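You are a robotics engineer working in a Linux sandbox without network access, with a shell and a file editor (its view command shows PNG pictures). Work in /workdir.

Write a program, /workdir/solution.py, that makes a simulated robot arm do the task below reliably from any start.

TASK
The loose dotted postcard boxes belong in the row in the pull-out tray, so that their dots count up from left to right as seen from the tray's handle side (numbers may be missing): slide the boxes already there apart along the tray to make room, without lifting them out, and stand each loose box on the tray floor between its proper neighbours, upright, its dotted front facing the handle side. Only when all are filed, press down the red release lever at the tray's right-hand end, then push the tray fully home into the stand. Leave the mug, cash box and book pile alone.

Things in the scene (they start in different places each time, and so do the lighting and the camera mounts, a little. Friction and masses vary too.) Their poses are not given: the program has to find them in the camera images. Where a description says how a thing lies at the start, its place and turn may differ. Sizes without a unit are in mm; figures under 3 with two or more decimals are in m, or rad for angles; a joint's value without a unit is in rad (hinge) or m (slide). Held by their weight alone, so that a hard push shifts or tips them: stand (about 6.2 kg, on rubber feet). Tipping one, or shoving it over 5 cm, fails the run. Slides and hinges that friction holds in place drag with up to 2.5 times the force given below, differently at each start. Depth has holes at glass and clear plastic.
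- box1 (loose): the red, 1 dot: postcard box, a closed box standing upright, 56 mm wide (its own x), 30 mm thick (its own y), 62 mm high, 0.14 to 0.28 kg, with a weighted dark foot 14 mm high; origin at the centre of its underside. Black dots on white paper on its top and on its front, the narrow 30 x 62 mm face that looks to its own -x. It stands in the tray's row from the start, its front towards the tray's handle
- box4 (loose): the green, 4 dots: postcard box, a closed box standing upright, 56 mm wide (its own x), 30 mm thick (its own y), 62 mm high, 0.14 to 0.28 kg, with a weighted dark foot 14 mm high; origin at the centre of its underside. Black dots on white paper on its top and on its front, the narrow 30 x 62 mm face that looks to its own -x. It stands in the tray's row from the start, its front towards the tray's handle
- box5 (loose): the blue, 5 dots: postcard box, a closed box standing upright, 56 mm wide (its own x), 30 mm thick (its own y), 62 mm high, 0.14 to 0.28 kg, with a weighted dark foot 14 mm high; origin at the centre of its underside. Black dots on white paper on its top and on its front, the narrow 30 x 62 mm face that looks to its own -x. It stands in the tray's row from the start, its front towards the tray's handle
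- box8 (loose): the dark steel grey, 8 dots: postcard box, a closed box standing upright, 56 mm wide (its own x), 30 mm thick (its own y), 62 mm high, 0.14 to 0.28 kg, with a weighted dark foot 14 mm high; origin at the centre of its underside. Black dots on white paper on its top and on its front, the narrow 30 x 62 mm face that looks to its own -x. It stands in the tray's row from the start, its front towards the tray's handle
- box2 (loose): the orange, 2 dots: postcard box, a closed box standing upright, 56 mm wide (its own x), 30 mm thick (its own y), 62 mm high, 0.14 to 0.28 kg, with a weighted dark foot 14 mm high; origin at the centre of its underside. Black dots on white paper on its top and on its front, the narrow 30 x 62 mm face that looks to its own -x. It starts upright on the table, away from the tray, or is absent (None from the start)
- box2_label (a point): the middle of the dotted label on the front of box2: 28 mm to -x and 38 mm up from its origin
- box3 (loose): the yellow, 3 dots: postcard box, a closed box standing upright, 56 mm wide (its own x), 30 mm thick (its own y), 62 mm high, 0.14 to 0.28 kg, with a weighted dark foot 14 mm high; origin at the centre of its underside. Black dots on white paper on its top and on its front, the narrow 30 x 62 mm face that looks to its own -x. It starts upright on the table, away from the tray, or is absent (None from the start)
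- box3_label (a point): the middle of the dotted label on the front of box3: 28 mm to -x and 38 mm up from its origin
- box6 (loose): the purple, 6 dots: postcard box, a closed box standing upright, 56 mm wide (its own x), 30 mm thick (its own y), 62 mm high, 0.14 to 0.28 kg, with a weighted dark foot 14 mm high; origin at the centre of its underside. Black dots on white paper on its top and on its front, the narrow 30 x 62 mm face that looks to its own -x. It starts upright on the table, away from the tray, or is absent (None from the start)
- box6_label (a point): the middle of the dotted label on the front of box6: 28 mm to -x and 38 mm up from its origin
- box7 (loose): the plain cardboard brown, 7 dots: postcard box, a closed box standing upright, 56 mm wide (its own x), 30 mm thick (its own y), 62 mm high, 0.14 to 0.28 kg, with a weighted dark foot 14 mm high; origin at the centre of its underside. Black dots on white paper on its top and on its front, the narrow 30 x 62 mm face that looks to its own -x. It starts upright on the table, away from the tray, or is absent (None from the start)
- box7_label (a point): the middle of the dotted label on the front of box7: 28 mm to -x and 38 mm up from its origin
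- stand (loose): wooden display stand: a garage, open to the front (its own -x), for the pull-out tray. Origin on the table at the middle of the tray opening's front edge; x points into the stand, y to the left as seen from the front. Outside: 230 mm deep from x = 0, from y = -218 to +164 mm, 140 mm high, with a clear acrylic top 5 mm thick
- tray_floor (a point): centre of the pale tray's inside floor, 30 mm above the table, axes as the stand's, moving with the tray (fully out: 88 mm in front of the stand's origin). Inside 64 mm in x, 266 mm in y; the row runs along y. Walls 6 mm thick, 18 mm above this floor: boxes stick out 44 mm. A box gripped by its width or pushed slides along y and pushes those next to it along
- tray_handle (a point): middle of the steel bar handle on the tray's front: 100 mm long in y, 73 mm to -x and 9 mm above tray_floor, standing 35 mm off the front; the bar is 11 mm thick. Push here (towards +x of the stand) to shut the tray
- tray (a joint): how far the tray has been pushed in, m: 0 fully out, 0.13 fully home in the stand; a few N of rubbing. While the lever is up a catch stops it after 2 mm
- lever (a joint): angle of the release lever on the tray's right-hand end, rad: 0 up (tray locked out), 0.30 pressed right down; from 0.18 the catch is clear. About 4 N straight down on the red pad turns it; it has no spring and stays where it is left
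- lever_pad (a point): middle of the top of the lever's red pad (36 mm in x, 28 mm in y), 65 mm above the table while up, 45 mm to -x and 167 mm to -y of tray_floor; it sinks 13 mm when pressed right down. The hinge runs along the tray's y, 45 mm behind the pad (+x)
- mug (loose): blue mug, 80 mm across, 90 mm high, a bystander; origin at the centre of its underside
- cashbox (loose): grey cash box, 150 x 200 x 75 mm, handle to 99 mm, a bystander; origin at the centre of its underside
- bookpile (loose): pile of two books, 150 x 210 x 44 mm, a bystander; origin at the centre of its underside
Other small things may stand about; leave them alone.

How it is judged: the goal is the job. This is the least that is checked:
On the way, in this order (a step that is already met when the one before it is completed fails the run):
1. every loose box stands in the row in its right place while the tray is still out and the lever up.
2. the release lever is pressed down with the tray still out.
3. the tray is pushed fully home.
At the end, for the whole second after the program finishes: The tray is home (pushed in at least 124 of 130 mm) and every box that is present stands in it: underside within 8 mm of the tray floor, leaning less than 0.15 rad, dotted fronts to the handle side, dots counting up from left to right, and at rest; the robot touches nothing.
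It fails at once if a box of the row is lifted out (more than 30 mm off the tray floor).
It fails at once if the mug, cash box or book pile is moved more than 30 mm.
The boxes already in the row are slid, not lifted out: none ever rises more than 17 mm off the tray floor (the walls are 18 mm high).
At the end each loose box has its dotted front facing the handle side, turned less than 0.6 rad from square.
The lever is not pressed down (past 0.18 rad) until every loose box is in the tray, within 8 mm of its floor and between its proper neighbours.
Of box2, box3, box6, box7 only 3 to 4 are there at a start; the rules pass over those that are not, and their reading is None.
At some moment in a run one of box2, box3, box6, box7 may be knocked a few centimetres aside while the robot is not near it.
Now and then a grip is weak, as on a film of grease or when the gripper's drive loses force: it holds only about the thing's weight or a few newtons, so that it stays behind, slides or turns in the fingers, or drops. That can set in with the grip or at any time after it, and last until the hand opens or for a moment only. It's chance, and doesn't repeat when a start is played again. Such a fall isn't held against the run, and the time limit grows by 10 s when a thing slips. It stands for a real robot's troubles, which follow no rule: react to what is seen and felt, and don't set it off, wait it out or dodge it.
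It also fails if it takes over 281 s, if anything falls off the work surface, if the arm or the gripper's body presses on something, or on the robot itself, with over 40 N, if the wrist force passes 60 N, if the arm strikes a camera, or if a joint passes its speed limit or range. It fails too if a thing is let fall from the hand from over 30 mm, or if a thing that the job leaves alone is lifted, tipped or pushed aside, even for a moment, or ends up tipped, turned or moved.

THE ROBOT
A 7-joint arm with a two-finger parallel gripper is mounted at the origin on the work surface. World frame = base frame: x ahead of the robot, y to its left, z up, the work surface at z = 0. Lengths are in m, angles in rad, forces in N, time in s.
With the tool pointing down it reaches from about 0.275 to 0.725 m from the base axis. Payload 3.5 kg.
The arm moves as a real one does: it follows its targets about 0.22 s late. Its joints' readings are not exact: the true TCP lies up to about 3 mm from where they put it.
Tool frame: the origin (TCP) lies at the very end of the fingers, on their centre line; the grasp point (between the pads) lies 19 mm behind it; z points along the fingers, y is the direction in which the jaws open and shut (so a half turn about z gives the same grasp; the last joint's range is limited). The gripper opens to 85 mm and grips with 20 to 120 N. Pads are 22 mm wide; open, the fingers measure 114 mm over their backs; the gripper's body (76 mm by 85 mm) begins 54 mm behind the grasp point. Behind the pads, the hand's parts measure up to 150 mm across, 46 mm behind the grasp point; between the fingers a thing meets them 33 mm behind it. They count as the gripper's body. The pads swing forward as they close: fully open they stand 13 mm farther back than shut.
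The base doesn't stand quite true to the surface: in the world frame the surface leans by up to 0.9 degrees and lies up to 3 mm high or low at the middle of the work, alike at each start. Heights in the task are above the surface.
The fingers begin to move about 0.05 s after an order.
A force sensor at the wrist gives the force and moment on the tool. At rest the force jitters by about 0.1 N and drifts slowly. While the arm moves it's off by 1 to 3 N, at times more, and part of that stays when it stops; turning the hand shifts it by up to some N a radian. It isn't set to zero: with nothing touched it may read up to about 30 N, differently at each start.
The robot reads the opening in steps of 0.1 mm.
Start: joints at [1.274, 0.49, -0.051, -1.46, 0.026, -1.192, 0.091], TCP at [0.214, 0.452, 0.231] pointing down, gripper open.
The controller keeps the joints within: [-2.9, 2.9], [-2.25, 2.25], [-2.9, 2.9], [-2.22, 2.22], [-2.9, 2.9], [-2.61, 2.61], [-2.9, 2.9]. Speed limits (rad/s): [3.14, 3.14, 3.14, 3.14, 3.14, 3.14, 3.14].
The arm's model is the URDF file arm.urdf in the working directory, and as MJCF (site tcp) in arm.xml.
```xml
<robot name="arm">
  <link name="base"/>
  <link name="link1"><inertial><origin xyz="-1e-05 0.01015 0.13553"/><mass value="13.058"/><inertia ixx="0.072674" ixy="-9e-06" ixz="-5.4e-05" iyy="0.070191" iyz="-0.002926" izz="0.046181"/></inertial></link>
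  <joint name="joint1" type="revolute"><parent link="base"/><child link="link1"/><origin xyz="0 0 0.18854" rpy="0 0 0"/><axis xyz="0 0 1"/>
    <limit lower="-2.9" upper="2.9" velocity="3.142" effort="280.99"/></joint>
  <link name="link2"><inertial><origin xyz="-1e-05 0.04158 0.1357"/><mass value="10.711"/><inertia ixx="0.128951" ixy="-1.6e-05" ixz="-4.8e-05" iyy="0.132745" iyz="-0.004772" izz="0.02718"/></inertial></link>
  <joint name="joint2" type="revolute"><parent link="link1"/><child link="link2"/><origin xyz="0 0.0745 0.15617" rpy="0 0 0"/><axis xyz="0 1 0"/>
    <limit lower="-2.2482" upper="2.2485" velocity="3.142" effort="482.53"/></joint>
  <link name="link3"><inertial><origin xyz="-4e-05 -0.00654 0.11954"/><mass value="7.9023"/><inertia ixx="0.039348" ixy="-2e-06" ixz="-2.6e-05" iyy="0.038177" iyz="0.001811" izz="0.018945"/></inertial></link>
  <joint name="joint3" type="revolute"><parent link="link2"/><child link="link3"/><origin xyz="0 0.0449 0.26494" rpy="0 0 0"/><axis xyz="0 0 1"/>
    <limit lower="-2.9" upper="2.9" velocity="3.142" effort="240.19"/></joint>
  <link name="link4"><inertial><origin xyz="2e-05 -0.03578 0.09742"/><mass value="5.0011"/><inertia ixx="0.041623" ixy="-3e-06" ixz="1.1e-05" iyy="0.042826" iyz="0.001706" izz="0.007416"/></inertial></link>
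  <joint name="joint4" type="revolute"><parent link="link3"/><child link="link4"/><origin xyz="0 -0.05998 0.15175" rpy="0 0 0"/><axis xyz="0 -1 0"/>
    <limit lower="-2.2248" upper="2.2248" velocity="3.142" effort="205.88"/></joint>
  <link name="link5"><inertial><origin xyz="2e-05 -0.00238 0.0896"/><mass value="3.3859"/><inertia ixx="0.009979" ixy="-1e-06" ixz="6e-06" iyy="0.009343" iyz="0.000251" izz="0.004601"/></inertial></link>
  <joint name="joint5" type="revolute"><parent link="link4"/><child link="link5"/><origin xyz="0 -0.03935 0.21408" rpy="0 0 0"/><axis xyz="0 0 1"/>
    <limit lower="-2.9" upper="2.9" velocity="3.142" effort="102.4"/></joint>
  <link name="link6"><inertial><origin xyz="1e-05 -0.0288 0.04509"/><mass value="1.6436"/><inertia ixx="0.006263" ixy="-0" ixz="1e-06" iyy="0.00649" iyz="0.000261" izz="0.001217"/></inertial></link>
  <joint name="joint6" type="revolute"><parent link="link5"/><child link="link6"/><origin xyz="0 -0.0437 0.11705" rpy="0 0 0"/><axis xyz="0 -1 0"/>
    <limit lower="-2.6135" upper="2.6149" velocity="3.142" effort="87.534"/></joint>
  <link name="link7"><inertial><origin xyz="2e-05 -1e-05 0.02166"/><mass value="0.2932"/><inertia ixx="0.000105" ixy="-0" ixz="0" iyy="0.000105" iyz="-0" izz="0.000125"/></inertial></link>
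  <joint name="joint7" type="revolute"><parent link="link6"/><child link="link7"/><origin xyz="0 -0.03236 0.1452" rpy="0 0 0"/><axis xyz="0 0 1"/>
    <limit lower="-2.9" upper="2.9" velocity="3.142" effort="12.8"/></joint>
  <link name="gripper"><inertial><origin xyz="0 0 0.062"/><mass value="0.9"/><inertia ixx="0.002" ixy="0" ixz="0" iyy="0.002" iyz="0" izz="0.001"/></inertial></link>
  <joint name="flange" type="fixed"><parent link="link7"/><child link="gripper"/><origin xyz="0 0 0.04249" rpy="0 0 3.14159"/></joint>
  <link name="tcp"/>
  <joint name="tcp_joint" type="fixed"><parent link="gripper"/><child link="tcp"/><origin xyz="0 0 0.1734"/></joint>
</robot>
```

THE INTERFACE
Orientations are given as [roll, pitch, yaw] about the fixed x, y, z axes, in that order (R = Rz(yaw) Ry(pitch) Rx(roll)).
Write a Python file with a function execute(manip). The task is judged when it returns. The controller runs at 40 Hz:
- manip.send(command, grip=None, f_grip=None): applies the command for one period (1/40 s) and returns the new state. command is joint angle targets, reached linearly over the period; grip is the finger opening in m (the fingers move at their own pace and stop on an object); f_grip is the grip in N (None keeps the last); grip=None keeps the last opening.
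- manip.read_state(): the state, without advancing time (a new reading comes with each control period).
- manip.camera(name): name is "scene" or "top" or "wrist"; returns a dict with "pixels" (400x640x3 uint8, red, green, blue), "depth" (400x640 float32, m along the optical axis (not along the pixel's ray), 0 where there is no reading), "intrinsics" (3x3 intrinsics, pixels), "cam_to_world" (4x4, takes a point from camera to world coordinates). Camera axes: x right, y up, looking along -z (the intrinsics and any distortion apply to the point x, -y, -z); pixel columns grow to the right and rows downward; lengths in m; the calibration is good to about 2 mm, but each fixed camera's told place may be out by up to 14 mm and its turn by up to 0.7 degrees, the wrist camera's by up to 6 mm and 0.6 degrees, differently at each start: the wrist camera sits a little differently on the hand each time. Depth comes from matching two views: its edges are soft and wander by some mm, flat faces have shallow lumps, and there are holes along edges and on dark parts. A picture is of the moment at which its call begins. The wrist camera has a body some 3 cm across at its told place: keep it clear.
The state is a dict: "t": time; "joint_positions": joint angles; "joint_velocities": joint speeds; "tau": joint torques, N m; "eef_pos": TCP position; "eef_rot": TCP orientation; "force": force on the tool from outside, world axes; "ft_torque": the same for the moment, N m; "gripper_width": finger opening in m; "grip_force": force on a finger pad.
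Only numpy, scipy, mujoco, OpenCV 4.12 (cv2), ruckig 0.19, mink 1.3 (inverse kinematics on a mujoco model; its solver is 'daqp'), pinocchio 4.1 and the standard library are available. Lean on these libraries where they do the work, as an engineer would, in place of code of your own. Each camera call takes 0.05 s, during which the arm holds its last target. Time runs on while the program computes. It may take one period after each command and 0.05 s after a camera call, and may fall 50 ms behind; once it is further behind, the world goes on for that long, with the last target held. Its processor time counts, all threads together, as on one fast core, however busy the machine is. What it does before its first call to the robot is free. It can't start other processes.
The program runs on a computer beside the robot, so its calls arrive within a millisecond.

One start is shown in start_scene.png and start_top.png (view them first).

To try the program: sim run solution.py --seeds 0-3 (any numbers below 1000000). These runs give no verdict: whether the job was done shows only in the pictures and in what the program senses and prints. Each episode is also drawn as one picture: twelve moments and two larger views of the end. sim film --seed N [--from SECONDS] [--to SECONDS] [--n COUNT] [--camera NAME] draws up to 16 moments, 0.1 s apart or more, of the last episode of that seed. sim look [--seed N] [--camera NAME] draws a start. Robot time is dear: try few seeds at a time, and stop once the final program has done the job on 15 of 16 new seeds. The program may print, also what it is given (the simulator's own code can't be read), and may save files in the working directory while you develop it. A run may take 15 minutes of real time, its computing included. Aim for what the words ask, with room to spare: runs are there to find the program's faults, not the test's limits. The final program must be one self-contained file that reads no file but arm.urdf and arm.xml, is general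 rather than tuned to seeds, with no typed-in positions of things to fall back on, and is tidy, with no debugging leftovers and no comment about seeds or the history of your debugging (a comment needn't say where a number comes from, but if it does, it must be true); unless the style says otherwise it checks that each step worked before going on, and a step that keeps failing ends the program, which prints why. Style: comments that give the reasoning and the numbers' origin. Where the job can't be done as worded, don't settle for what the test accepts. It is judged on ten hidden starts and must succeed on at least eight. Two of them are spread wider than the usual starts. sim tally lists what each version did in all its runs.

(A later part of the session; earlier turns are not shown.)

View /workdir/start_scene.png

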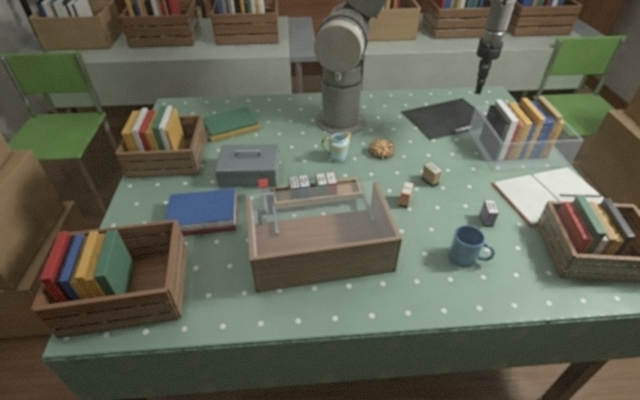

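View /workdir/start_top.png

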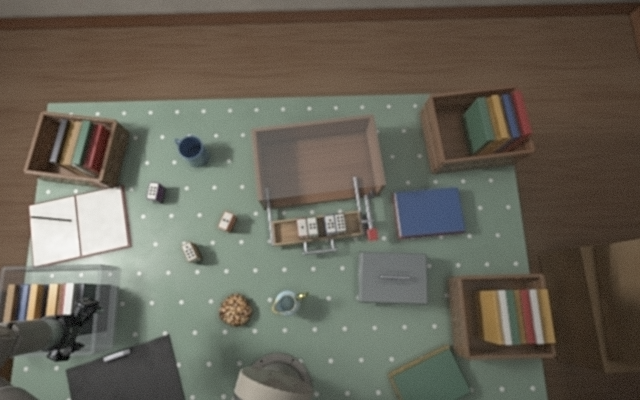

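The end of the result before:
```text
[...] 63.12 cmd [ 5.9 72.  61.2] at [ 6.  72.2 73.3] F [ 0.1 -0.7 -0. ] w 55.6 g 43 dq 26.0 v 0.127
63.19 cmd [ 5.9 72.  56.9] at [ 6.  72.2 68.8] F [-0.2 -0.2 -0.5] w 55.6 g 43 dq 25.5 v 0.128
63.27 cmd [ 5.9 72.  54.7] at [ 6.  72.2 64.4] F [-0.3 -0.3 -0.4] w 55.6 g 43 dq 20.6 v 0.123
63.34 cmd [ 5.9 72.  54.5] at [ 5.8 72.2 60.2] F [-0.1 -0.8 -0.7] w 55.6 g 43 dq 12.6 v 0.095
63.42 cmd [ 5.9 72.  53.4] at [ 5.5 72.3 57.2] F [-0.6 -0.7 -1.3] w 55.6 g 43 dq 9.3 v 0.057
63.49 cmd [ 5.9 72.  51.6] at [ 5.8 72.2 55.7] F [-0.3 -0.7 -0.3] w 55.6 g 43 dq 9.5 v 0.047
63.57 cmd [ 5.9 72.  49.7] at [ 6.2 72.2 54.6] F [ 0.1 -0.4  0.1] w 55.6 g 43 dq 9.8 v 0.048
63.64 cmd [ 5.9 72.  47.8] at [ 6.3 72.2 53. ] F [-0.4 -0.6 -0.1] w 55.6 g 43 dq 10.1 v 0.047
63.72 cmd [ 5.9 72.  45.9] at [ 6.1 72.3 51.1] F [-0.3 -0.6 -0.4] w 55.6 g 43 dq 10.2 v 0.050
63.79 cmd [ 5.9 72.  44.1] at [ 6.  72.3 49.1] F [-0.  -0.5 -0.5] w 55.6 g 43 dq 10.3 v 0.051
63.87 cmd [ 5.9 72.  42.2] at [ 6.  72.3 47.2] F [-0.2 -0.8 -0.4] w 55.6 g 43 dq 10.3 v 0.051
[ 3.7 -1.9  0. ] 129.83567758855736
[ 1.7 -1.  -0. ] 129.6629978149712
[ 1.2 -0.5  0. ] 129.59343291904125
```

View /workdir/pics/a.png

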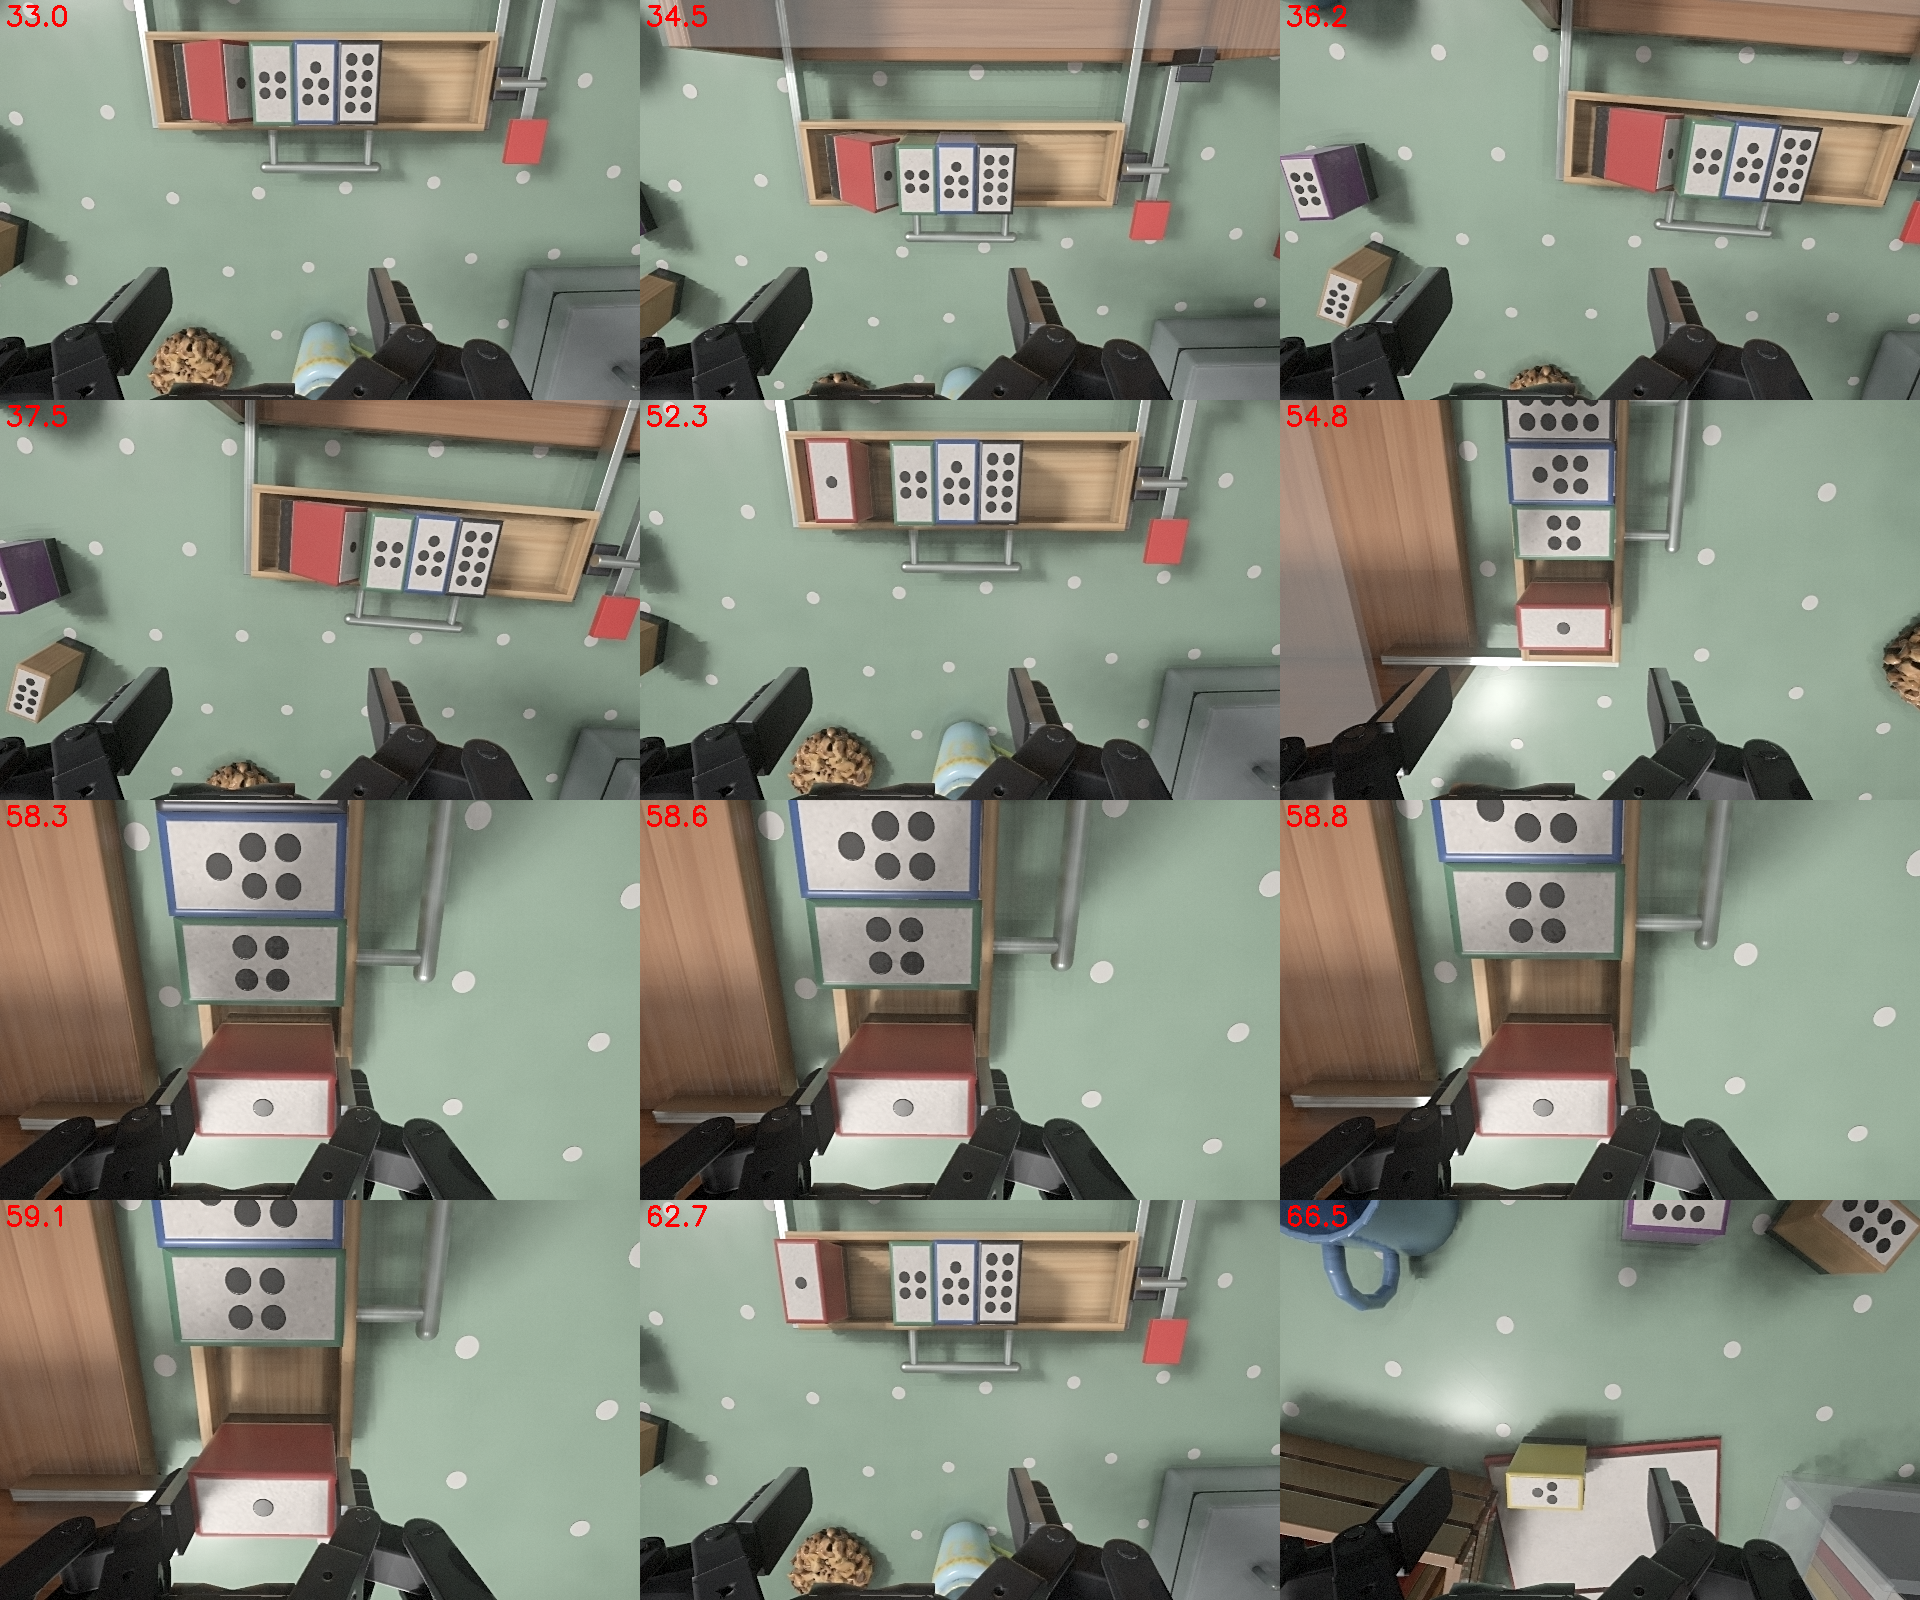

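```bash
cd /workdir && wc -l solution.py && sed -n 1,620p solution.py
```

```bash
cd /workdir && cat dev/ed.py dev/rec.py dev/ld.py; sim tally | tail -40
```

```text
1613 solution.py
"""File the loose postcard boxes in the tray's row, press the release lever and shut the tray.

The top camera only says roughly where things are. Everything the hand touches is measured with
the wrist camera, whose mounting is calibrated on the row at the start. The work is a loop of
"look at the row, do the next thing it needs", so a slip or a knock just leads to another round.

Lengths are in m, angles in rad, forces in N. Poses are 4x4 matrices. A box's frame has the task's
axes but sits at the box's centre; the tray's frame is tray_floor with the tray out.
"""
from dataclasses import dataclass
from functools import cache
from itertools import combinations, product

import cv2
import mink
import mujoco
import numpy as np
import ruckig
from scipy.cluster.hierarchy import fclusterdata
from scipy.optimize import least_squares
from scipy.spatial import KDTree
from scipy.spatial.transform import Rotation

# ---- Sizes given in the task ----
PERIOD = 1 / 40
BOX = np.array([0.056, 0.030, 0.062])
HALF = BOX / 2
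FOOT = 0.014
ROW_NUMBERS, LOOSE_NUMBERS = (1, 4, 5, 8), (2, 3, 6, 7)
FLOOR = 0.030                                 # tray floor above the table
WALL = 0.018                                  # wall tops above the tray floor
INSIDE = np.array([0.032, 0.133])             # half the tray's inside
OUTSIDE = INSIDE + 0.006
HANDLE = np.array([-0.073, 0.0, 0.009])
BAR_RADIUS = 0.0055
LEVER_PAD = np.array([-0.045, -0.167, 0.035])
LEVER_SINK = 0.013
TRAVEL = 0.130
STAND_LOW, STAND_HIGH = np.array([0.088, -0.218, -FLOOR]), np.array([0.318, 0.164, 0.140 - FLOOR])
OPEN = 0.085
PAD_HALF = 0.011

# ---- The labels, measured in wrist pictures ----
DOT_RADIUS, DOT_PITCH = 0.0039, 0.0107
TOP_PAPER, FRONT_PAPER = (0.051, 0.025), (0.043, 0.025)

# ---- Choices ----
GRIP_DEPTH = 0.034    # TCP below a box's top: most of the pad bears, and the tips stay 10 mm over the walls
GRIP_FORCE = 40.0     # over ten times the heaviest box's weight
ROOM = 0.007          # gap made on each side of a new box; eight boxes leave 26 mm for three such gaps
HOVER = 0.077         # between a grasp and the pose above it: lifts a box 15 mm clear of another's top
FAST, CARRY = 0.35, 0.2                       # speeds in the open, empty and with a box
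NEAR, SLOW, CREEP = 0.06, 0.025, 0.006        # speeds close to things, expecting contact, feeling for it
TRIES = 6             # setbacks allowed for one step


class Setback(Exception):
    """A step went wrong in a way that another look and another try may mend."""


class Failure(Exception):
    """The job cannot be finished."""


# ======================================================================================
# Geometry
# ======================================================================================
def shift(x=0.0, y=0.0, z=0.0):
    T = np.eye(4)
    T[:3, 3] = x, y, z
    return T


def twist(rotvec):
    T = np.eye(4)
    T[:3, :3] = Rotation.from_rotvec(rotvec).as_matrix()
    return T


def turn(axis, angle):
    return twist(angle * np.eye(3)["xyz".index(axis)])


def down(yaw):
    """Tool pointing down, with the camera's side (tool x) towards `yaw`."""
    return turn("z", yaw) @ turn("x", np.pi)


inv = np.linalg.inv
norm = np.linalg.norm


def apply(T, points):
    return points @ T[:3, :3].T + T[:3, 3]


def wrap(angle):
    return (angle + np.pi) % (2 * np.pi) - np.pi


def yaw_of(T):
    return np.arctan2(T[1, 0], T[0, 0])


def lean_of(T):
    return np.arccos(np.clip(T[2, 2], -1, 1))


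def frame(origin, z, x=(1.0, 0.0, 0.0)):
    """Pose with the given z axis, and its x axis as near to `x` as that allows."""
    z = z / norm(z)
    y = np.cross(z, x)
    y /= norm(y)
    T = shift(*origin)
    T[:3, :3] = np.c_[np.cross(y, z), y, z]
    return T


def fit_plane(points, facing):
    """Centre and normal of the best plane, the normal on the side of the point `facing`."""
    centre = points.mean(0, dtype=float)
    normal = np.linalg.eigh(np.cov(points.T))[1][:, 0]
    return centre, normal * np.sign(normal @ (facing - centre))


def block_distance(points, low, high):
    """Distance of points from an axis-aligned block, negative inside."""
    d = np.maximum(low - points, points - high)
    return norm(np.maximum(d, 0), axis=-1) + np.minimum(d.max(-1), 0)


def grid(*axes):
    return np.stack(np.meshgrid(*axes, indexing="ij"), -1)


def hand_blocks(opening):
    """The hand as blocks in the tool frame, from the task's figures and the wrist camera's view of it."""
    tip = -0.013 * (opening / OPEN) ** 2.5    # the pads stand farther back as they open
    jaw = opening / 2
    return [((-0.012, jaw, -0.06), (0.012, jaw + 0.015, tip)),
            ((-0.012, -jaw - 0.015, -0.06), (0.012, -jaw, tip)),
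            ((-0.020, -jaw - 0.033, -0.11), (0.020, jaw + 0.033, tip - 0.041)),    # knuckles
            ((-0.040, -0.065, -0.13), (0.040, 0.065, -0.073)),                     # body
            ((0.0, 0.0, -0.18), (0.102, 0.045, -0.123)),                           # camera and bracket
            ((-0.055, -0.055, -0.30), (0.055, 0.055, -0.13)),                      # wrist
            ((-0.100, -0.100, -0.45), (0.100, 0.100, -0.28))]


def hand_clearance(T, opening, obstacles, load=None):
    """Free space, up to 30 mm, round the hand at pose T and round a box held at `load` in the tool frame."""
    local = apply(inv(T), obstacles)
    local = local[(np.abs(local[:, :2]).max(1) < 0.135) & (local[:, 2] < (0.03 if load is None else 0.1))]
    if len(local) < 4:
        return 0.03
    gaps = [block_distance(local, *block) for block in hand_blocks(opening)]
    if load is not None:
        gaps.append(block_distance(apply(inv(load), local), -HALF, HALF))
    return min(0.03, np.partition(np.min(gaps, axis=0), 3)[3])    # the nearest three may be depth noise


def hand_lowest(T, opening):
    """Height of the hand's lowest corner."""
    return apply(T, np.array([c for block in hand_blocks(opening) for c in product(*zip(*block))]))[:, 2].min()


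def thin(points, cell):
    """One point from each cube of this size."""
    keys = np.floor(points / cell).astype(np.int64) @ (1 << 40, 1 << 20, 1)
    return points[np.unique(keys, return_index=True)[1]]


def straight(start, goal):
    """Tool pose along the straight way between two poses, as a function of 0..1, and check points on it."""
    yaw0, yaw1 = heading(start), heading(goal)
    tilt0, tilt1 = (turn("z", -yaw0) @ start)[:3, :3], (turn("z", -yaw1) @ goal)[:3, :3]
    tilting = Rotation.from_matrix(tilt1 @ tilt0.T).as_rotvec()
    way = goal[:3, 3] - start[:3, 3]

    def pose(s):
        T = shift(*(start[:3, 3] + s * way))
        T[:3, :3] = (turn("z", yaw0 + s * (yaw1 - yaw0)) @ twist(s * tilting))[:3, :3] @ tilt0
        return T

    count = 2 + int(norm(way) / 0.03 + (abs(yaw1 - yaw0) + norm(tilting)) / 0.4)
    return pose, [pose(s) for s in np.arange(1, count + 1) / count]


def heading(T):
    """The tool's yaw, unwrapped about the arm's direction so that joint 7 turns the way it can."""
    azimuth = np.arctan2(T[1, 3], T[0, 3])
    return azimuth + wrap(np.arctan2(T[0, 1], -T[1, 1]) - azimuth)


# ======================================================================================
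# The arm
# ======================================================================================
class Arm:
    """Straight, force-guarded tool moves. `T` is the commanded TCP pose."""

    def __init__(self, manip):
        model = mujoco.MjModel.from_xml_path("arm.xml")
        # Keep away from a straight elbow and a straight wrist, where the joints would race.
        model.jnt_range[3, 1] = -0.12
        model.jnt_range[5, 1] = -0.15
        self.config = mink.Configuration(model)
        self.task = mink.FrameTask("tcp", "site", position_cost=1.0, orientation_cost=0.3, lm_damping=0.1)
        self.limits = [mink.ConfigurationLimit(model, min_distance_from_limits=0.03)]
        # With joint 3 still, each tool pose has one posture, so the arm's own errors repeat.
        self.frozen = [mink.DofFreezingTask(model, [2])]
        self.manip = manip
        self.state = manip.read_state()
        self.q = np.array(self.state["joint_positions"])
        self.home = self.q.copy()
        self.T = self.fk(self.q)
        self.opening = OPEN
        self.held_width = None

    def fk(self, q):
        self.config.update(q)
        return self.config.get_transform_frame_to_world("tcp", "site").as_matrix()

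    def ik(self, T, q):
        """Joint angles near q that give the pose T, or None."""
        self.config.update(q)
        self.task.set_target(mink.SE3.from_matrix(T))
        for _ in range(20):
            if norm(self.task.compute_error(self.config)) < 2e-5:
                return self.config.q
            speed = mink.solve_ik(self.config, [self.task], 1.0, "daqp", 1e-8,
                                  limits=self.limits, constraints=self.frozen)
            self.config.integrate_inplace(speed, 1.0)
        return None

    def reaches(self, T):
        q = self.home.copy()
        q[0] = np.arctan2(T[1, 3], T[0, 3])
        q[6] = np.clip(q[0] - heading(T), -2.8, 2.8)
        return self.ik(T, q) is not None

    def within_reach(self, T):
        """T, or the nearest pose towards or away from the base that the arm reaches."""
        outward = T[:2, 3] / norm(T[:2, 3]) * (-1 if norm((T @ shift(z=-0.36))[:2, 3]) > 0.5 else 1)    # by the wrist
        for distance in np.arange(0, 0.1, 0.012):
            if self.reaches(moved := shift(*distance * outward) @ T):
                return moved
        raise Setback("a place is out of the arm's reach")

    def measured(self):
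        return self.fk(np.array(self.state["joint_positions"]))

    def force(self):
        return np.array(self.state["force"])

    def step(self):
        self.state = self.manip.send(self.q, grip=self.opening, f_grip=GRIP_FORCE)
        if self.held_width and self.state["gripper_width"] < self.held_width - 0.005:
            self.held_width = None
            raise Setback("the box slipped out of the fingers")

    def wait(self, seconds):
        for _ in range(round(seconds / PERIOD)):
            self.step()

    def arrived(self):
        return (np.abs(self.state["joint_positions"] - self.q).max() < 6e-4
                and np.abs(self.state["joint_velocities"]).max() < 0.02)

    def halt(self):
        """Stop where the arm is, not where its late-followed target has got to."""
        self.q = np.array(self.state["joint_positions"])
        self.T = self.fk(self.q)
        self.wait(0.4)

    def follow(self, knots, q):
        """Joint angles at each of a chain of poses, starting from q, or None if one is out of reach."""
        chain = [q]
        for T in knots:
            chain.append(self.ik(T, chain[-1]))
            if chain[-1] is None:
                return None
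        return np.array(chain)

    def move(self, goal, speed=FAST, bump=15.0, touch=None, give=(), rest=None, watch=None, settle=True):
        """Move straight to `goal`.

        bump:  a change of force this large stops the move as a Setback.
        touch: a force this large against the travel ends the move, and True is returned.
        give:  directions along which the hand yields to force.
        rest:  the force reading that counts as none; by default the present one.
        watch: called five times a second; may raise a Setback.
        """
        pose, knots = straight(self.T, goal)
        chain = self.follow(knots, self.q)
        if chain is None:
            raise Setback("a move would leave the arm's reach")
        rate = max(len(knots) * np.abs(np.diff(chain, axis=0)).max(), 1e-6)    # of the fastest joint, per whole way
        way = goal[:3, 3] - self.T[:3, 3]
        length = max(norm(way), 1e-6)
        plan, profile = ruckig.InputParameter(1), ruckig.Trajectory(1)
        plan.target_position = [1.0]
        plan.max_velocity = [min(speed / length, 1.7 / rate, 20.0)]    # about half the joints' limit
        plan.max_acceleration = [min(1.0 / length, 5.0 / rate, 100.0)]
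        plan.max_jerk = [8 * plan.max_acceleration[0]]
        ruckig.Ruckig(1).calculate(plan, profile)
        steps = int(profile.duration / PERIOD) + 1

        rest, yielded = self.force() if rest is None else rest, np.zeros(3)
        for k in range(1, steps + (32 if settle else 0) + 1):
            T = shift(*yielded) @ pose(profile.at_time(min(k * PERIOD, profile.duration))[0][0])
            q = self.ik(T, self.q)
            if q is None:
                raise Setback("a move would leave the arm's reach")
            self.T, self.q = T, q
            self.step()
            push = self.force() - rest
            if touch and -push @ way / length > touch:
                self.halt()
                return True
            if norm(push) > bump:
                self.halt()
                raise Setback(f"the hand met something ({norm(push):.0f} N)")
            for axis in give:
                # Below 3 N is the sensor's error in motion; the gain is low because the arm lags.
                along = push @ axis
                yielded += axis * (along - np.clip(along, -3, 3)) * 1.5e-4 * PERIOD
            if watch and k % 8 == 0:
                watch()
            if k >= steps and self.arrived():
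                break
        return False

    def jaws(self, opening):
        """Set the opening and wait until the fingers have stopped."""
        self.held_width, self.opening = None, opening
        self.wait(0.15)
        for _ in range(60):
            before = self.state["gripper_width"]
            self.wait(0.05)
            if abs(self.state["gripper_width"] - before) < 3e-4:
                break

    def grip(self, width):
        self.jaws(0.0)
        self.wait(0.15)
        if not -0.004 < self.state["gripper_width"] - width < 0.01:    # a box held askew is wider
            raise Setback(f"the fingers closed to {1000 * self.state['gripper_width']:.0f} mm, not on the box")
        self.held_width = width
        self.check_grip()

    def check_grip(self):
        if self.state["grip_force"] < GRIP_FORCE / 2:
            raise Setback(f"the grip is weak ({self.state['grip_force']:.0f} N)")


# ======================================================================================
# Pictures
# ======================================================================================
class View:
    """One picture with its point cloud, and the table as this picture sees it."""

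    def __init__(self, shot, correction=np.eye(4)):
        self.rgb = shot["pixels"]
        self.K = np.array(shot["intrinsics"])
        self.T = shot["cam_to_world"] @ correction
        self.eye = self.T[:3, 3]
        raw = shot["depth"]
        self.valid = raw > 0
        # Pinholes in the depth take their neighbours' mean; large holes stay 0.
        filled = cv2.blur(raw, (5, 5)) / np.maximum(cv2.blur(self.valid.astype(np.float32), (5, 5)), 1e-3)
        self.depth = np.where(self.valid, raw, filled)
        rows, cols = np.indices(raw.shape, dtype=np.float32)
        self.points = self.rays(cols, rows).astype(np.float32) * self.depth[..., None] + self.eye.astype(np.float32)
        # White paper is bright in all three colours; the dots and every body colour are dark in one.
        red, green, blue = cv2.split(self.rgb)
        self.whiteness = cv2.min(cv2.min(red, green), blue).astype(np.float32)
        self.brightness = cv2.max(cv2.max(red, green), blue).astype(np.float32)
        self.greyness = self.whiteness / (self.brightness + 1)

    def rays(self, cols, rows):
        (fx, _, cx), (_, fy, cy) = self.K[:2]
        return np.stack([(cols - cx) / fx, (cy - rows) / fy, -np.ones_like(cols)], -1) @ self.T[:3, :3].T

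    def on_plane(self, cols, rows, plane):
        """Where pixels' rays meet the z = 0 plane of a frame, in that frame."""
        eye = apply(inv(plane), self.eye)
        rays = self.rays(np.asarray(cols, float), np.asarray(rows, float)) @ plane[:3, :3]
        return eye - rays * (eye[2] / rays[..., 2:])

    def sample(self, image, points):
        """Values of `image` where a 2-d array of world points is seen; NaN outside the picture."""
        cols, rows, _ = project(self.K, self.T, points)
        return cv2.remap(image, cols.astype(np.float32), rows.astype(np.float32), cv2.INTER_LINEAR,
                         borderValue=np.nan)

    def depth_error(self, points):
        """How far behind these points the seen surface lies: negative where they are hidden."""
        return self.sample(self.depth, points) - project(self.K, self.T, points)[2]

    def table(self, tolerance=0.0025):
        """Frame of the commonest near-level plane about z = 0."""
        cloud = self.points[::5, ::5][self.valid[::5, ::5]]
        cloud = cloud[np.abs(cloud[:, 2]) < 0.05]
        if len(cloud) < 300:
            raise Setback("the table is not in view")
        rng = np.random.default_rng(0)
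        a, b, c = cloud[rng.integers(len(cloud), size=(3, 60))]
        normals = np.cross(b - a, c - a)
        normals /= norm(normals, axis=1, keepdims=True) + 1e-12
        votes = (np.abs(cloud @ normals.T - (a * normals).sum(1)) < tolerance).sum(0)
        best = np.argmax(votes * (np.abs(normals[:, 2]) > 0.997))
        centre, normal = a[best], normals[best]
        for _ in range(3):
            centre, normal = fit_plane(cloud[np.abs((cloud - centre) @ normal) < tolerance], self.eye)
        return frame([0, 0, centre @ normal / normal[2]], normal)

    def solid(self):
        """Mask of trustworthy depth: not the false points that soft edges string out along the rays."""
        kernel = np.ones((3, 3), np.uint8)
        step = cv2.morphologyEx(self.depth, cv2.MORPH_GRADIENT, kernel)
        return self.valid & (step < 8 * self.depth / self.K[0, 0])


def project(K, camera, points):
    """Column, row and depth of world points for a camera pose."""
    x, y, z = np.moveaxis(apply(inv(camera), points), -1, 0)
    return K[0, 2] - K[0, 0] * x / z, K[1, 2] + K[1, 1] * y / z, -z


def correlation(a, b):
    """Normalised correlation over the last two axes, ignoring NaNs in a."""
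    seen = np.isfinite(a)
    count = np.maximum(seen.sum((-2, -1), keepdims=True), 1)
    a, b = (np.where(seen, v - np.where(seen, v, 0).sum((-2, -1), keepdims=True) / count, 0) for v in (a, b))
    return (a * b).sum((-2, -1)) / np.sqrt((a * a).sum((-2, -1)) * (b * b).sum((-2, -1)) + 1e-9)


# ---- Boxes ----
@dataclass
class Box:
    number: int
    T: np.ndarray
    front_known: bool    # an even number's top label looks the same after a half turn
    seen: bool = True    # False once the hand has had to do with it, until it is seen again


@dataclass
class Grasp:
    T: np.ndarray        # the tool's pose
    load: np.ndarray     # the box's pose in the tool frame once the pads have squared it
    width: float         # the size that is gripped
    opening: float = OPEN


def dot_layout(number):
    """Dot centres on a label: pairs in a line along its length, an odd dot last."""
    along = (np.arange((number + 1) // 2) - (number - 1) // 2 / 2) * DOT_PITCH
    pairs = [(u, side * DOT_PITCH / 2) for u in along[:number // 2] for side in (-1, 1)]
    return np.array(pairs + [(along[-1], 0.0)] * (number % 2))


@cache
def label_template(number, paper, pixel):
    """Points of a label and a 2 mm border in the label's frame, and how white each should be."""
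    u, v = (np.arange(-n, n + 1) * pixel for n in (round((side / 2 + 0.002) / pixel) for side in paper))
    points = grid(u, v, [0.0])[:, :, 0]
    flat = points[..., :2]
    on_paper = np.clip(0.5 - block_distance(flat, -np.array(paper) / 2, np.array(paper) / 2) / pixel, 0, 1)
    to_dot = norm(flat[:, :, None] - dot_layout(number), axis=-1).min(-1)
    on_dot = np.clip(0.5 + (DOT_RADIUS - to_dot) / pixel, 0, 1)
    return points, (0.35 + 0.65 * on_paper - 0.8 * on_dot).astype(np.float32)


def find_dots(view):
    """Position and surface normal of each round, dot-sized dark spot on a pale, colourless ground."""
    paper = cv2.morphologyEx(view.whiteness, cv2.MORPH_CLOSE, np.ones((31, 31), np.uint8))
    dots, taken = [], np.zeros(paper.shape, np.uint8)
    for level in (0.55, 0.72, 0.88):          # glare can bleach a black dot to light grey
        mask = (view.whiteness < level * paper).astype(np.uint8)
        for outline in cv2.findContours(mask, cv2.RETR_LIST, cv2.CHAIN_APPROX_NONE)[0]:
            if not 12 <= len(outline) <= 110:
                continue
            (col, row), (minor, major), _ = cv2.fitEllipse(outline)
            if not (minor > 0.4 * major and 4 < col < mask.shape[1] - 5 and 4 < row < mask.shape[0] - 5):
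                continue
            at = round(row), round(col)
            size = (major + 1) * view.depth[at] / view.K[0, 0] / (2 * DOT_RADIUS)
            fill = cv2.contourArea(outline) / (np.pi / 4 * minor * major)
            if not (mask[at] and 0.75 < size < 1.45 and 0.85 < fill < 1.1):
                continue
            rim = np.round((outline[:, 0] - (col, row)) * 1.35 + (col, row)).astype(int)
            rim = tuple(np.clip(rim[:, ::-1], 0, np.array(mask.shape) - 1).T)
            # The paper round a dot has better depth than the dark dot itself.
            point = view.eye + view.rays(np.array(col), np.array(row)) * np.median(view.depth[rim])
            if np.median(view.greyness[rim]) > 0.78 and not taken[at]:
                cv2.fillPoly(taken, [outline], 1)
                dots.append(np.r_[point, fit_plane(view.points[rim], view.eye)[1]])
    return np.array(dots).reshape(-1, 6)


def read_top_label(view, dots):
    """The box whose top label carries this group of dots, or None if it is no whole top label."""
    number, middle = len(dots), dots.mean(0)
    col, row, depth = project(view.K, view.T, middle)
    reach = int(0.045 * view.K[0, 0] / depth)
    window = np.s_[max(int(row) - reach, 0):int(row) + reach, max(int(col) - reach, 0):int(col) + reach]
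    cloud = view.points[window][view.valid[window]]
    patch = cloud[norm(cloud - middle, axis=1) < 0.011]
    if number > 8 or len(patch) < 40:
        return None
    centre, normal = fit_plane(patch, view.eye)
    start = frame(middle - normal * ((middle - centre) @ normal), normal, view.T[:3, 0])

    # Try every turn about the dots' middle, then let image alignment settle place and turn.
    points, white = label_template(number, TOP_PAPER, 0.001)
    trials = [start @ turn("z", a) @ shift(*-dot_layout(number).mean(0)) for a in np.radians(range(0, 360, 6))]
    seen = view.sample(view.whiteness, np.concatenate([apply(T, points) for T in trials]))
    T = trials[np.argmax(correlation(seen.reshape(len(trials), *white.shape), white))]
    pixel = 0.0005
    points, white = label_template(number, TOP_PAPER, pixel)
    for _ in range(2):
        patch = cloud[(np.abs(apply(inv(T), cloud)) < (0.023, 0.0105, 0.003)).all(1)]
        if len(patch) < 80:
            return None
        centre, normal = fit_plane(patch, view.eye)
        ray = T[:3, 3] - view.eye
        T = frame(view.eye + ray * ((centre - view.eye) @ normal) / (ray @ normal), normal, T[:3, 0])
        seen = view.sample(view.whiteness, apply(T, points))
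        if np.isnan(seen).any():
            return None
        try:
            score, warp = cv2.findTransformECC(white, seen, np.eye(2, 3, dtype=np.float32), cv2.MOTION_EUCLIDEAN,
                                               (cv2.TERM_CRITERIA_COUNT | cv2.TERM_CRITERIA_EPS, 15, 1e-4), None, 3)
        except cv2.error:
            return None
        mid = (np.array(white.shape[::-1]) - 1) / 2
        across, along = (warp @ [*mid, 1] - mid) * pixel
        T = T @ shift(along, across) @ turn("z", -np.arctan2(warp[1, 0], warp[0, 0]))

    # Glare or a finger can hide dots, and a front label has the same dots on shorter paper. So the
    # dots must be where this number has them, and the paper must end where a top label's does.
    astray = norm(apply(inv(T), dots)[:, None, :2] - dot_layout(number), axis=-1).min(1).max()
    off_plane = np.abs(view.depth_error(apply(T, points[8:-8, 8:-8]))) > 0.008
    if score < 0.55 or astray > 0.0018 or off_plane.mean() > 0.1:
        return None
    for end in (-1, 1):
        # One strip on the paper, the others on the border, which is darker or more colourful.
        along = end * (TOP_PAPER[0] / 2 + np.array([-0.002, 0.0005, 0.001, 0.0015, 0.002]))
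        strips = apply(T, grid(along, np.linspace(-0.009, 0.009, 13), [0.0])[:, :, 0])
        pale, grey = (np.median(view.sample(image, strips), axis=1) for image in (view.whiteness, view.greyness))
        if not (grey[0] > 0.75 and pale[0] > 0.45 * np.median(seen)
                and (pale[1:].min() < 0.92 * pale[0] or grey[1:].min() < grey[0] - 0.04)):
            return None
    return Box(number, T @ shift(z=-HALF[2]), front_known=number % 2 == 1)


def find_boxes(view):
    """The boxes whose top labels this picture shows, by number."""
    dots = find_dots(view)
    # Dots of one label are at most 12 mm from the next; those of the next box are 19 mm away, and
    # those of the front 14 mm and facing another way.
    groups = fclusterdata(dots * np.repeat([1, 0.008], 3), 0.0142, "distance") if len(dots) > 1 else np.ones(len(dots))
    boxes = (read_top_label(view, dots[groups == g, :3]) for g in np.unique(groups))
    return {box.number: box for box in boxes if box}


# The front label's frame in the box's: its middle is 38 mm above the underside, its odd dot lowest.
FRONT_LABEL = shift(-HALF[0], 0, 0.038 - HALF[2]) @ turn("y", np.pi / 2) @ turn("x", np.pi)


def settle_front(view, box):
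    """Decide which end is the front from whichever narrow face the picture shows well enough."""
    points, white = label_template(box.number, FRONT_PAPER, 0.001)
    for T in (box.T, box.T @ turn("z", np.pi)):
        label = T @ FRONT_LABEL
        eye = apply(inv(label), view.eye)
        world = apply(label, points)
        if eye[2] < 0.25 * norm(eye) or np.mean(view.depth_error(world) > -0.015) < 0.9:
            continue
        seen = view.sample(view.whiteness, world)
        likeness = correlation(seen, white)
        greyness = np.nanmedian(view.sample(view.greyness, world)[white > 0.99])
        if likeness > 0.45 and greyness > 0.7:
            box.T, box.front_known = T, True
        elif likeness < 0.25 and greyness < 0.7:
            box.T, box.front_known = T @ turn("z", np.pi), True
        if box.front_known:
            return


@cache
def box_skin(number):
    """For each face: its normal, a grid of points on it, and how bright each should be."""
    faces = []
    for axis, sign in product(range(3), (-1, 1)):
        spans = [np.arange(-h + 0.002, h - 0.0019, 0.002) for h in HALF]
        spans[axis] = [sign * HALF[axis]]
        points = grid(*spans).squeeze(axis)
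        bright = np.where(points[..., 2] < FOOT - HALF[2], 0.2, 0.7)
        for label, paper in ((shift(z=HALF[2]), TOP_PAPER), (FRONT_LABEL, FRONT_PAPER)):
            local = apply(inv(label), points)
            on_paper = (np.abs(local) < (paper[0] / 2, paper[1] / 2, 1e-4)).all(-1)
            on_dot = norm(local[:, :, None, :2] - dot_layout(number), axis=-1).min(-1) < DOT_RADIUS
            bright[on_paper] = np.where(on_dot, 0.2, 0.9)[on_paper]
        faces.append((sign * np.eye(3)[axis], points, bright))
    return faces


def box_points(box):
    return apply(box.T, np.concatenate([points[::2, ::2].reshape(-1, 3) for _, points, _ in box_skin(box.number)]))


def box_evidence(view, number, T):
    """Seen area, in m2, that bears out a box at T in depth and in its pattern of foot, paper and dots."""
    evidence = 0.0
    for normal, points, bright in box_skin(number):
        sight = apply(inv(T), view.eye) - normal * HALF
        facing = sight @ normal / norm(sight)
        if facing < 0.2:
            continue
        world = apply(T, points)
```

```text
class Ed:
    def __init__(s,p='/workdir/solution.py'):s.p=p;s.s=open(p).read()
    def rep(s,a,b):
        assert s.s.count(a)==1,(s.s.count(a),a);s.s=s.s.replace(a,b)
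    def span(s,a,b,new):
        assert s.s.count(a)==1,(s.s.count(a),a);i=s.s.index(a);j=s.s.index(b,i+1);s.s=s.s[:i]+new+s.s[j:]
    def save(s):open(s.p,'w').write(s.s)
"""Runs solution.py with every state and picture recorded."""
import sys,pickle,time,traceback,numpy as np
sys.path.insert(0,'/workdir')
import solution as S
np.set_printoptions(precision=1,suppress=True)
class Tap:
    def __init__(s,m):s.m=m;s.log=[];s.shots=[];s.hook=None
    def read_state(s):return s.m.read_state()
    def send(s,q,**k):
        if s.hook:k=s.hook(k)
        if s.log and 276<s.log[-1][2]['t']:raise TimeoutError
        st=s.m.send(q,**k);s.log.append((np.array(q),k.get('grip'),st));return st
    def camera(s,n):
        c=s.m.camera(n);s.shots.append(dict(c,name=n,state=s.m.read_state()));return c
def instrument(job):
    sl=job.see_load;last=[0]
    def see():
        r=sl();L=job.load
        top=S.apply(L,np.array([0,0,.031]))
        if not r or abs(L[0,2])>.04 or abs(top[0])>.004 or top[2]>-.025 or job.arm.state['grip_force']<35:last[0]=job.arm.state['t'];print('      load t=%.1f'%job.arm.state['t'],r,S.apply(L,np.array([0,0,.031]))*1000,'tilt',np.degrees([L[0,2],L[1,2],L[0,0]]),'F',job.arm.force(),'g %.0f w %.1f'%(job.arm.state['grip_force'],job.arm.state['gripper_width']*1000))
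        return r
    job.see_load=see
    lr=job.look_at_row
    def row():
        lr();print('      tray',job.tray[:3,3]*1000,*['|%d %s %.0f'%(n,job.local(b)[:2,3]*1000,np.degrees(S.yaw_of(job.local(b)))) for n,b in sorted(job.boxes.items()) if job.in_tray(b) and b.seen])
    job.look_at_row=row
def dropper(job,where):
    where=list(where);until=[0]
    def hook(k):
        st=job.arm.state
        if where and job.held in S.LOOSE_NUMBERS and job.arm.held_width and st['eef_pos'][2]>.115 and st['t']>until[0]+2 and job.row_fresh and job.on_table(job.boxes[job.held]):
            if np.linalg.norm(st['eef_pos'][:2]-job.slot(job.held)[:2,3])<where[0]:
                print('   DROP',where.pop(0),'t %.1f'%st['t'],S.apply(S.inv(job.tray),st['eef_pos'])*1000);until[0]=st['t']+.2
        return dict(k,grip=.066) if st['t']<until[0] else k
    return hook
def execute(manip,body=None,drops=()):
    tap=Tap(manip);job=S.Job(tap);instrument(job)
    if drops:tap.hook=dropper(job,drops)
    try:(body or S.Job.run)(job)
    except Exception:print(traceback.format_exc())
    name='data/run_%d'%(time.time()*1000%1e8);print(name)
    pickle.dump(dict(log=tap.log,C=job.correction,tray=job.tray,table=job.table,mount=job.mount,scenery=job.scenery),open(name+'.pkl','wb'))
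    for c in tap.shots:c['depth']=(c['depth']*20000).astype(np.uint16)
    for i in range(0,len(tap.shots),40):pickle.dump(tap.shots[i:i+40],open(name+'_s%02d.pkl'%(i//40),'wb'))
import sys;sys.path.insert(0,'/workdir')
import pickle,glob,numpy as np,cv2
from solution import *
np.set_printoptions(precision=1,suppress=True,linewidth=170)
def load(name):
    d=pickle.load(open(f'data/run_{name}.pkl','rb'));d['shots']=[c for f in sorted(glob.glob(f'data/run_{name}_s*')) for c in pickle.load(open(f,'rb'))]
    for c in d['shots']:c['depth']=c['depth'].astype(np.float32)/20000;c['t']=c['state']['t']
    return d
def near(d,t):return min(d['shots'],key=lambda c:abs(c['t']-t))
def sheet(d,t0,t1,out='pics/a.png'):
    ims=[cv2.putText(c['pixels'][:,:,::-1].copy(),'%.1f'%c['t'],(5,25),0,.9,(0,0,255),2) for c in d['shots'] if t0<=c['t']<=t1][:12]
    ims+=[ims[0]*0]*(-len(ims)%3);cv2.imwrite(out,np.vstack([np.hstack(ims[i:i+3]) for i in range(0,len(ims),3)]))
def trace(d,t0,t1,k=4):
    class F:
        def read_state(s):return d['log'][0][2]
    a=Arm(F());Ti=inv(d['tray']);F0=None
    for q,g,s in d['log'][::k]:
        if t0<=s['t']<=t1:
            F0=s['force'] if F0 is None else F0
            print('%.2f'%s['t'],'cmd',(Ti@a.fk(q))[:3,3]*1000,'at',apply(Ti,s['eef_pos'])*1000,'F',Ti[:3,:3]@(s['force']-F0),'w %.1f g %.0f'%(s['gripper_width']*1000,s['grip_force']),'dq %.1f v %.3f'%(1000*np.abs(q-s['joint_positions']).max(),np.abs(s['joint_velocities']).max()))
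def mkjob(r,c):
    class F:
        def read_state(s):return c['state']
        def camera(s,n):return c
    j=Job(F());j.arm.home=np.array(r['log'][0][2]['joint_positions']);j.correction=r['C'];j.tray=r['tray'];j.table=r['table'];j.mount=r['mount'];j.scenery=r['scenery'];j.K=c['intrinsics'];return j
def draw(v,T,im,col=(0,0,255)):
    P=np.array(list(product(*zip(-HALF,HALF))));u,w,_=project(v.K,v.T,apply(T,P))
    for i,k in combinations(range(8),2):
        if (P[i]!=P[k]).sum()==1:cv2.line(im,(int(u[i]),int(w[i])),(int(u[k]),int(w[k])),col if P[i][2]+P[k][2]>-.06 else (255,255,0),1)
def tile(ims,out='pics/a.png',n=3):
    ims=ims+[ims[0]*0]*(-len(ims)%n);cv2.imwrite(out,np.vstack([np.hstack(ims[i:i+n]) for i in range(0,len(ims),n)]))
version 1, dev/cap0.py: 6 runs, on seeds 0-5; peak wrist force 0 N, highest fall 0 mm, largest shift of a thing to be left alone 0 mm
version 2, dev/cap1.py: 3 runs, on seeds 0-2; peak wrist force 11 N, highest fall 0 mm, largest shift of a thing to be left alone 0 mm
version 3, dev/rec.py: 1 runs, on seeds 0; peak wrist force 29 N, highest fall 0 mm, largest shift of a thing to be left alone 0 mm
version 4, dev/rec.py: 4 runs, on seeds 1-4; peak wrist force 29 N, highest fall 0 mm, largest shift of a thing to be left alone 0 mm
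version 5, dev/rec.py: 4 runs, on seeds 1-2,4-5; peak wrist force 23 N, highest fall 0 mm, largest shift of a thing to be left alone 0 mm
version 6, dev/m_a.py: 5 runs, on seeds 6-7; peak wrist force 22 N, highest fall 88 mm, largest shift of a thing to be left alone 0 mm
version 7, dev/m_b.py: 5 runs, on seeds 8-9; peak wrist force 34 N, highest fall 47 mm, largest shift of a thing to be left alone 0 mm
version 8, dev/rec.py: 4 runs, on seeds 10-13; peak wrist force 23 N, highest fall 0 mm, largest shift of a thing to be left alone 0 mm
version 9, dev/m_c.py: 1 runs, on seeds 4; peak wrist force 45 N, highest fall 0 mm, largest shift of a thing to be left alone 0 mm
version 10, dev/m_d.py: 1 runs, on seeds 13; peak wrist force 22 N, highest fall 0 mm, largest shift of a thing to be left alone 0 mm
The program as it stands hasn't run.
```

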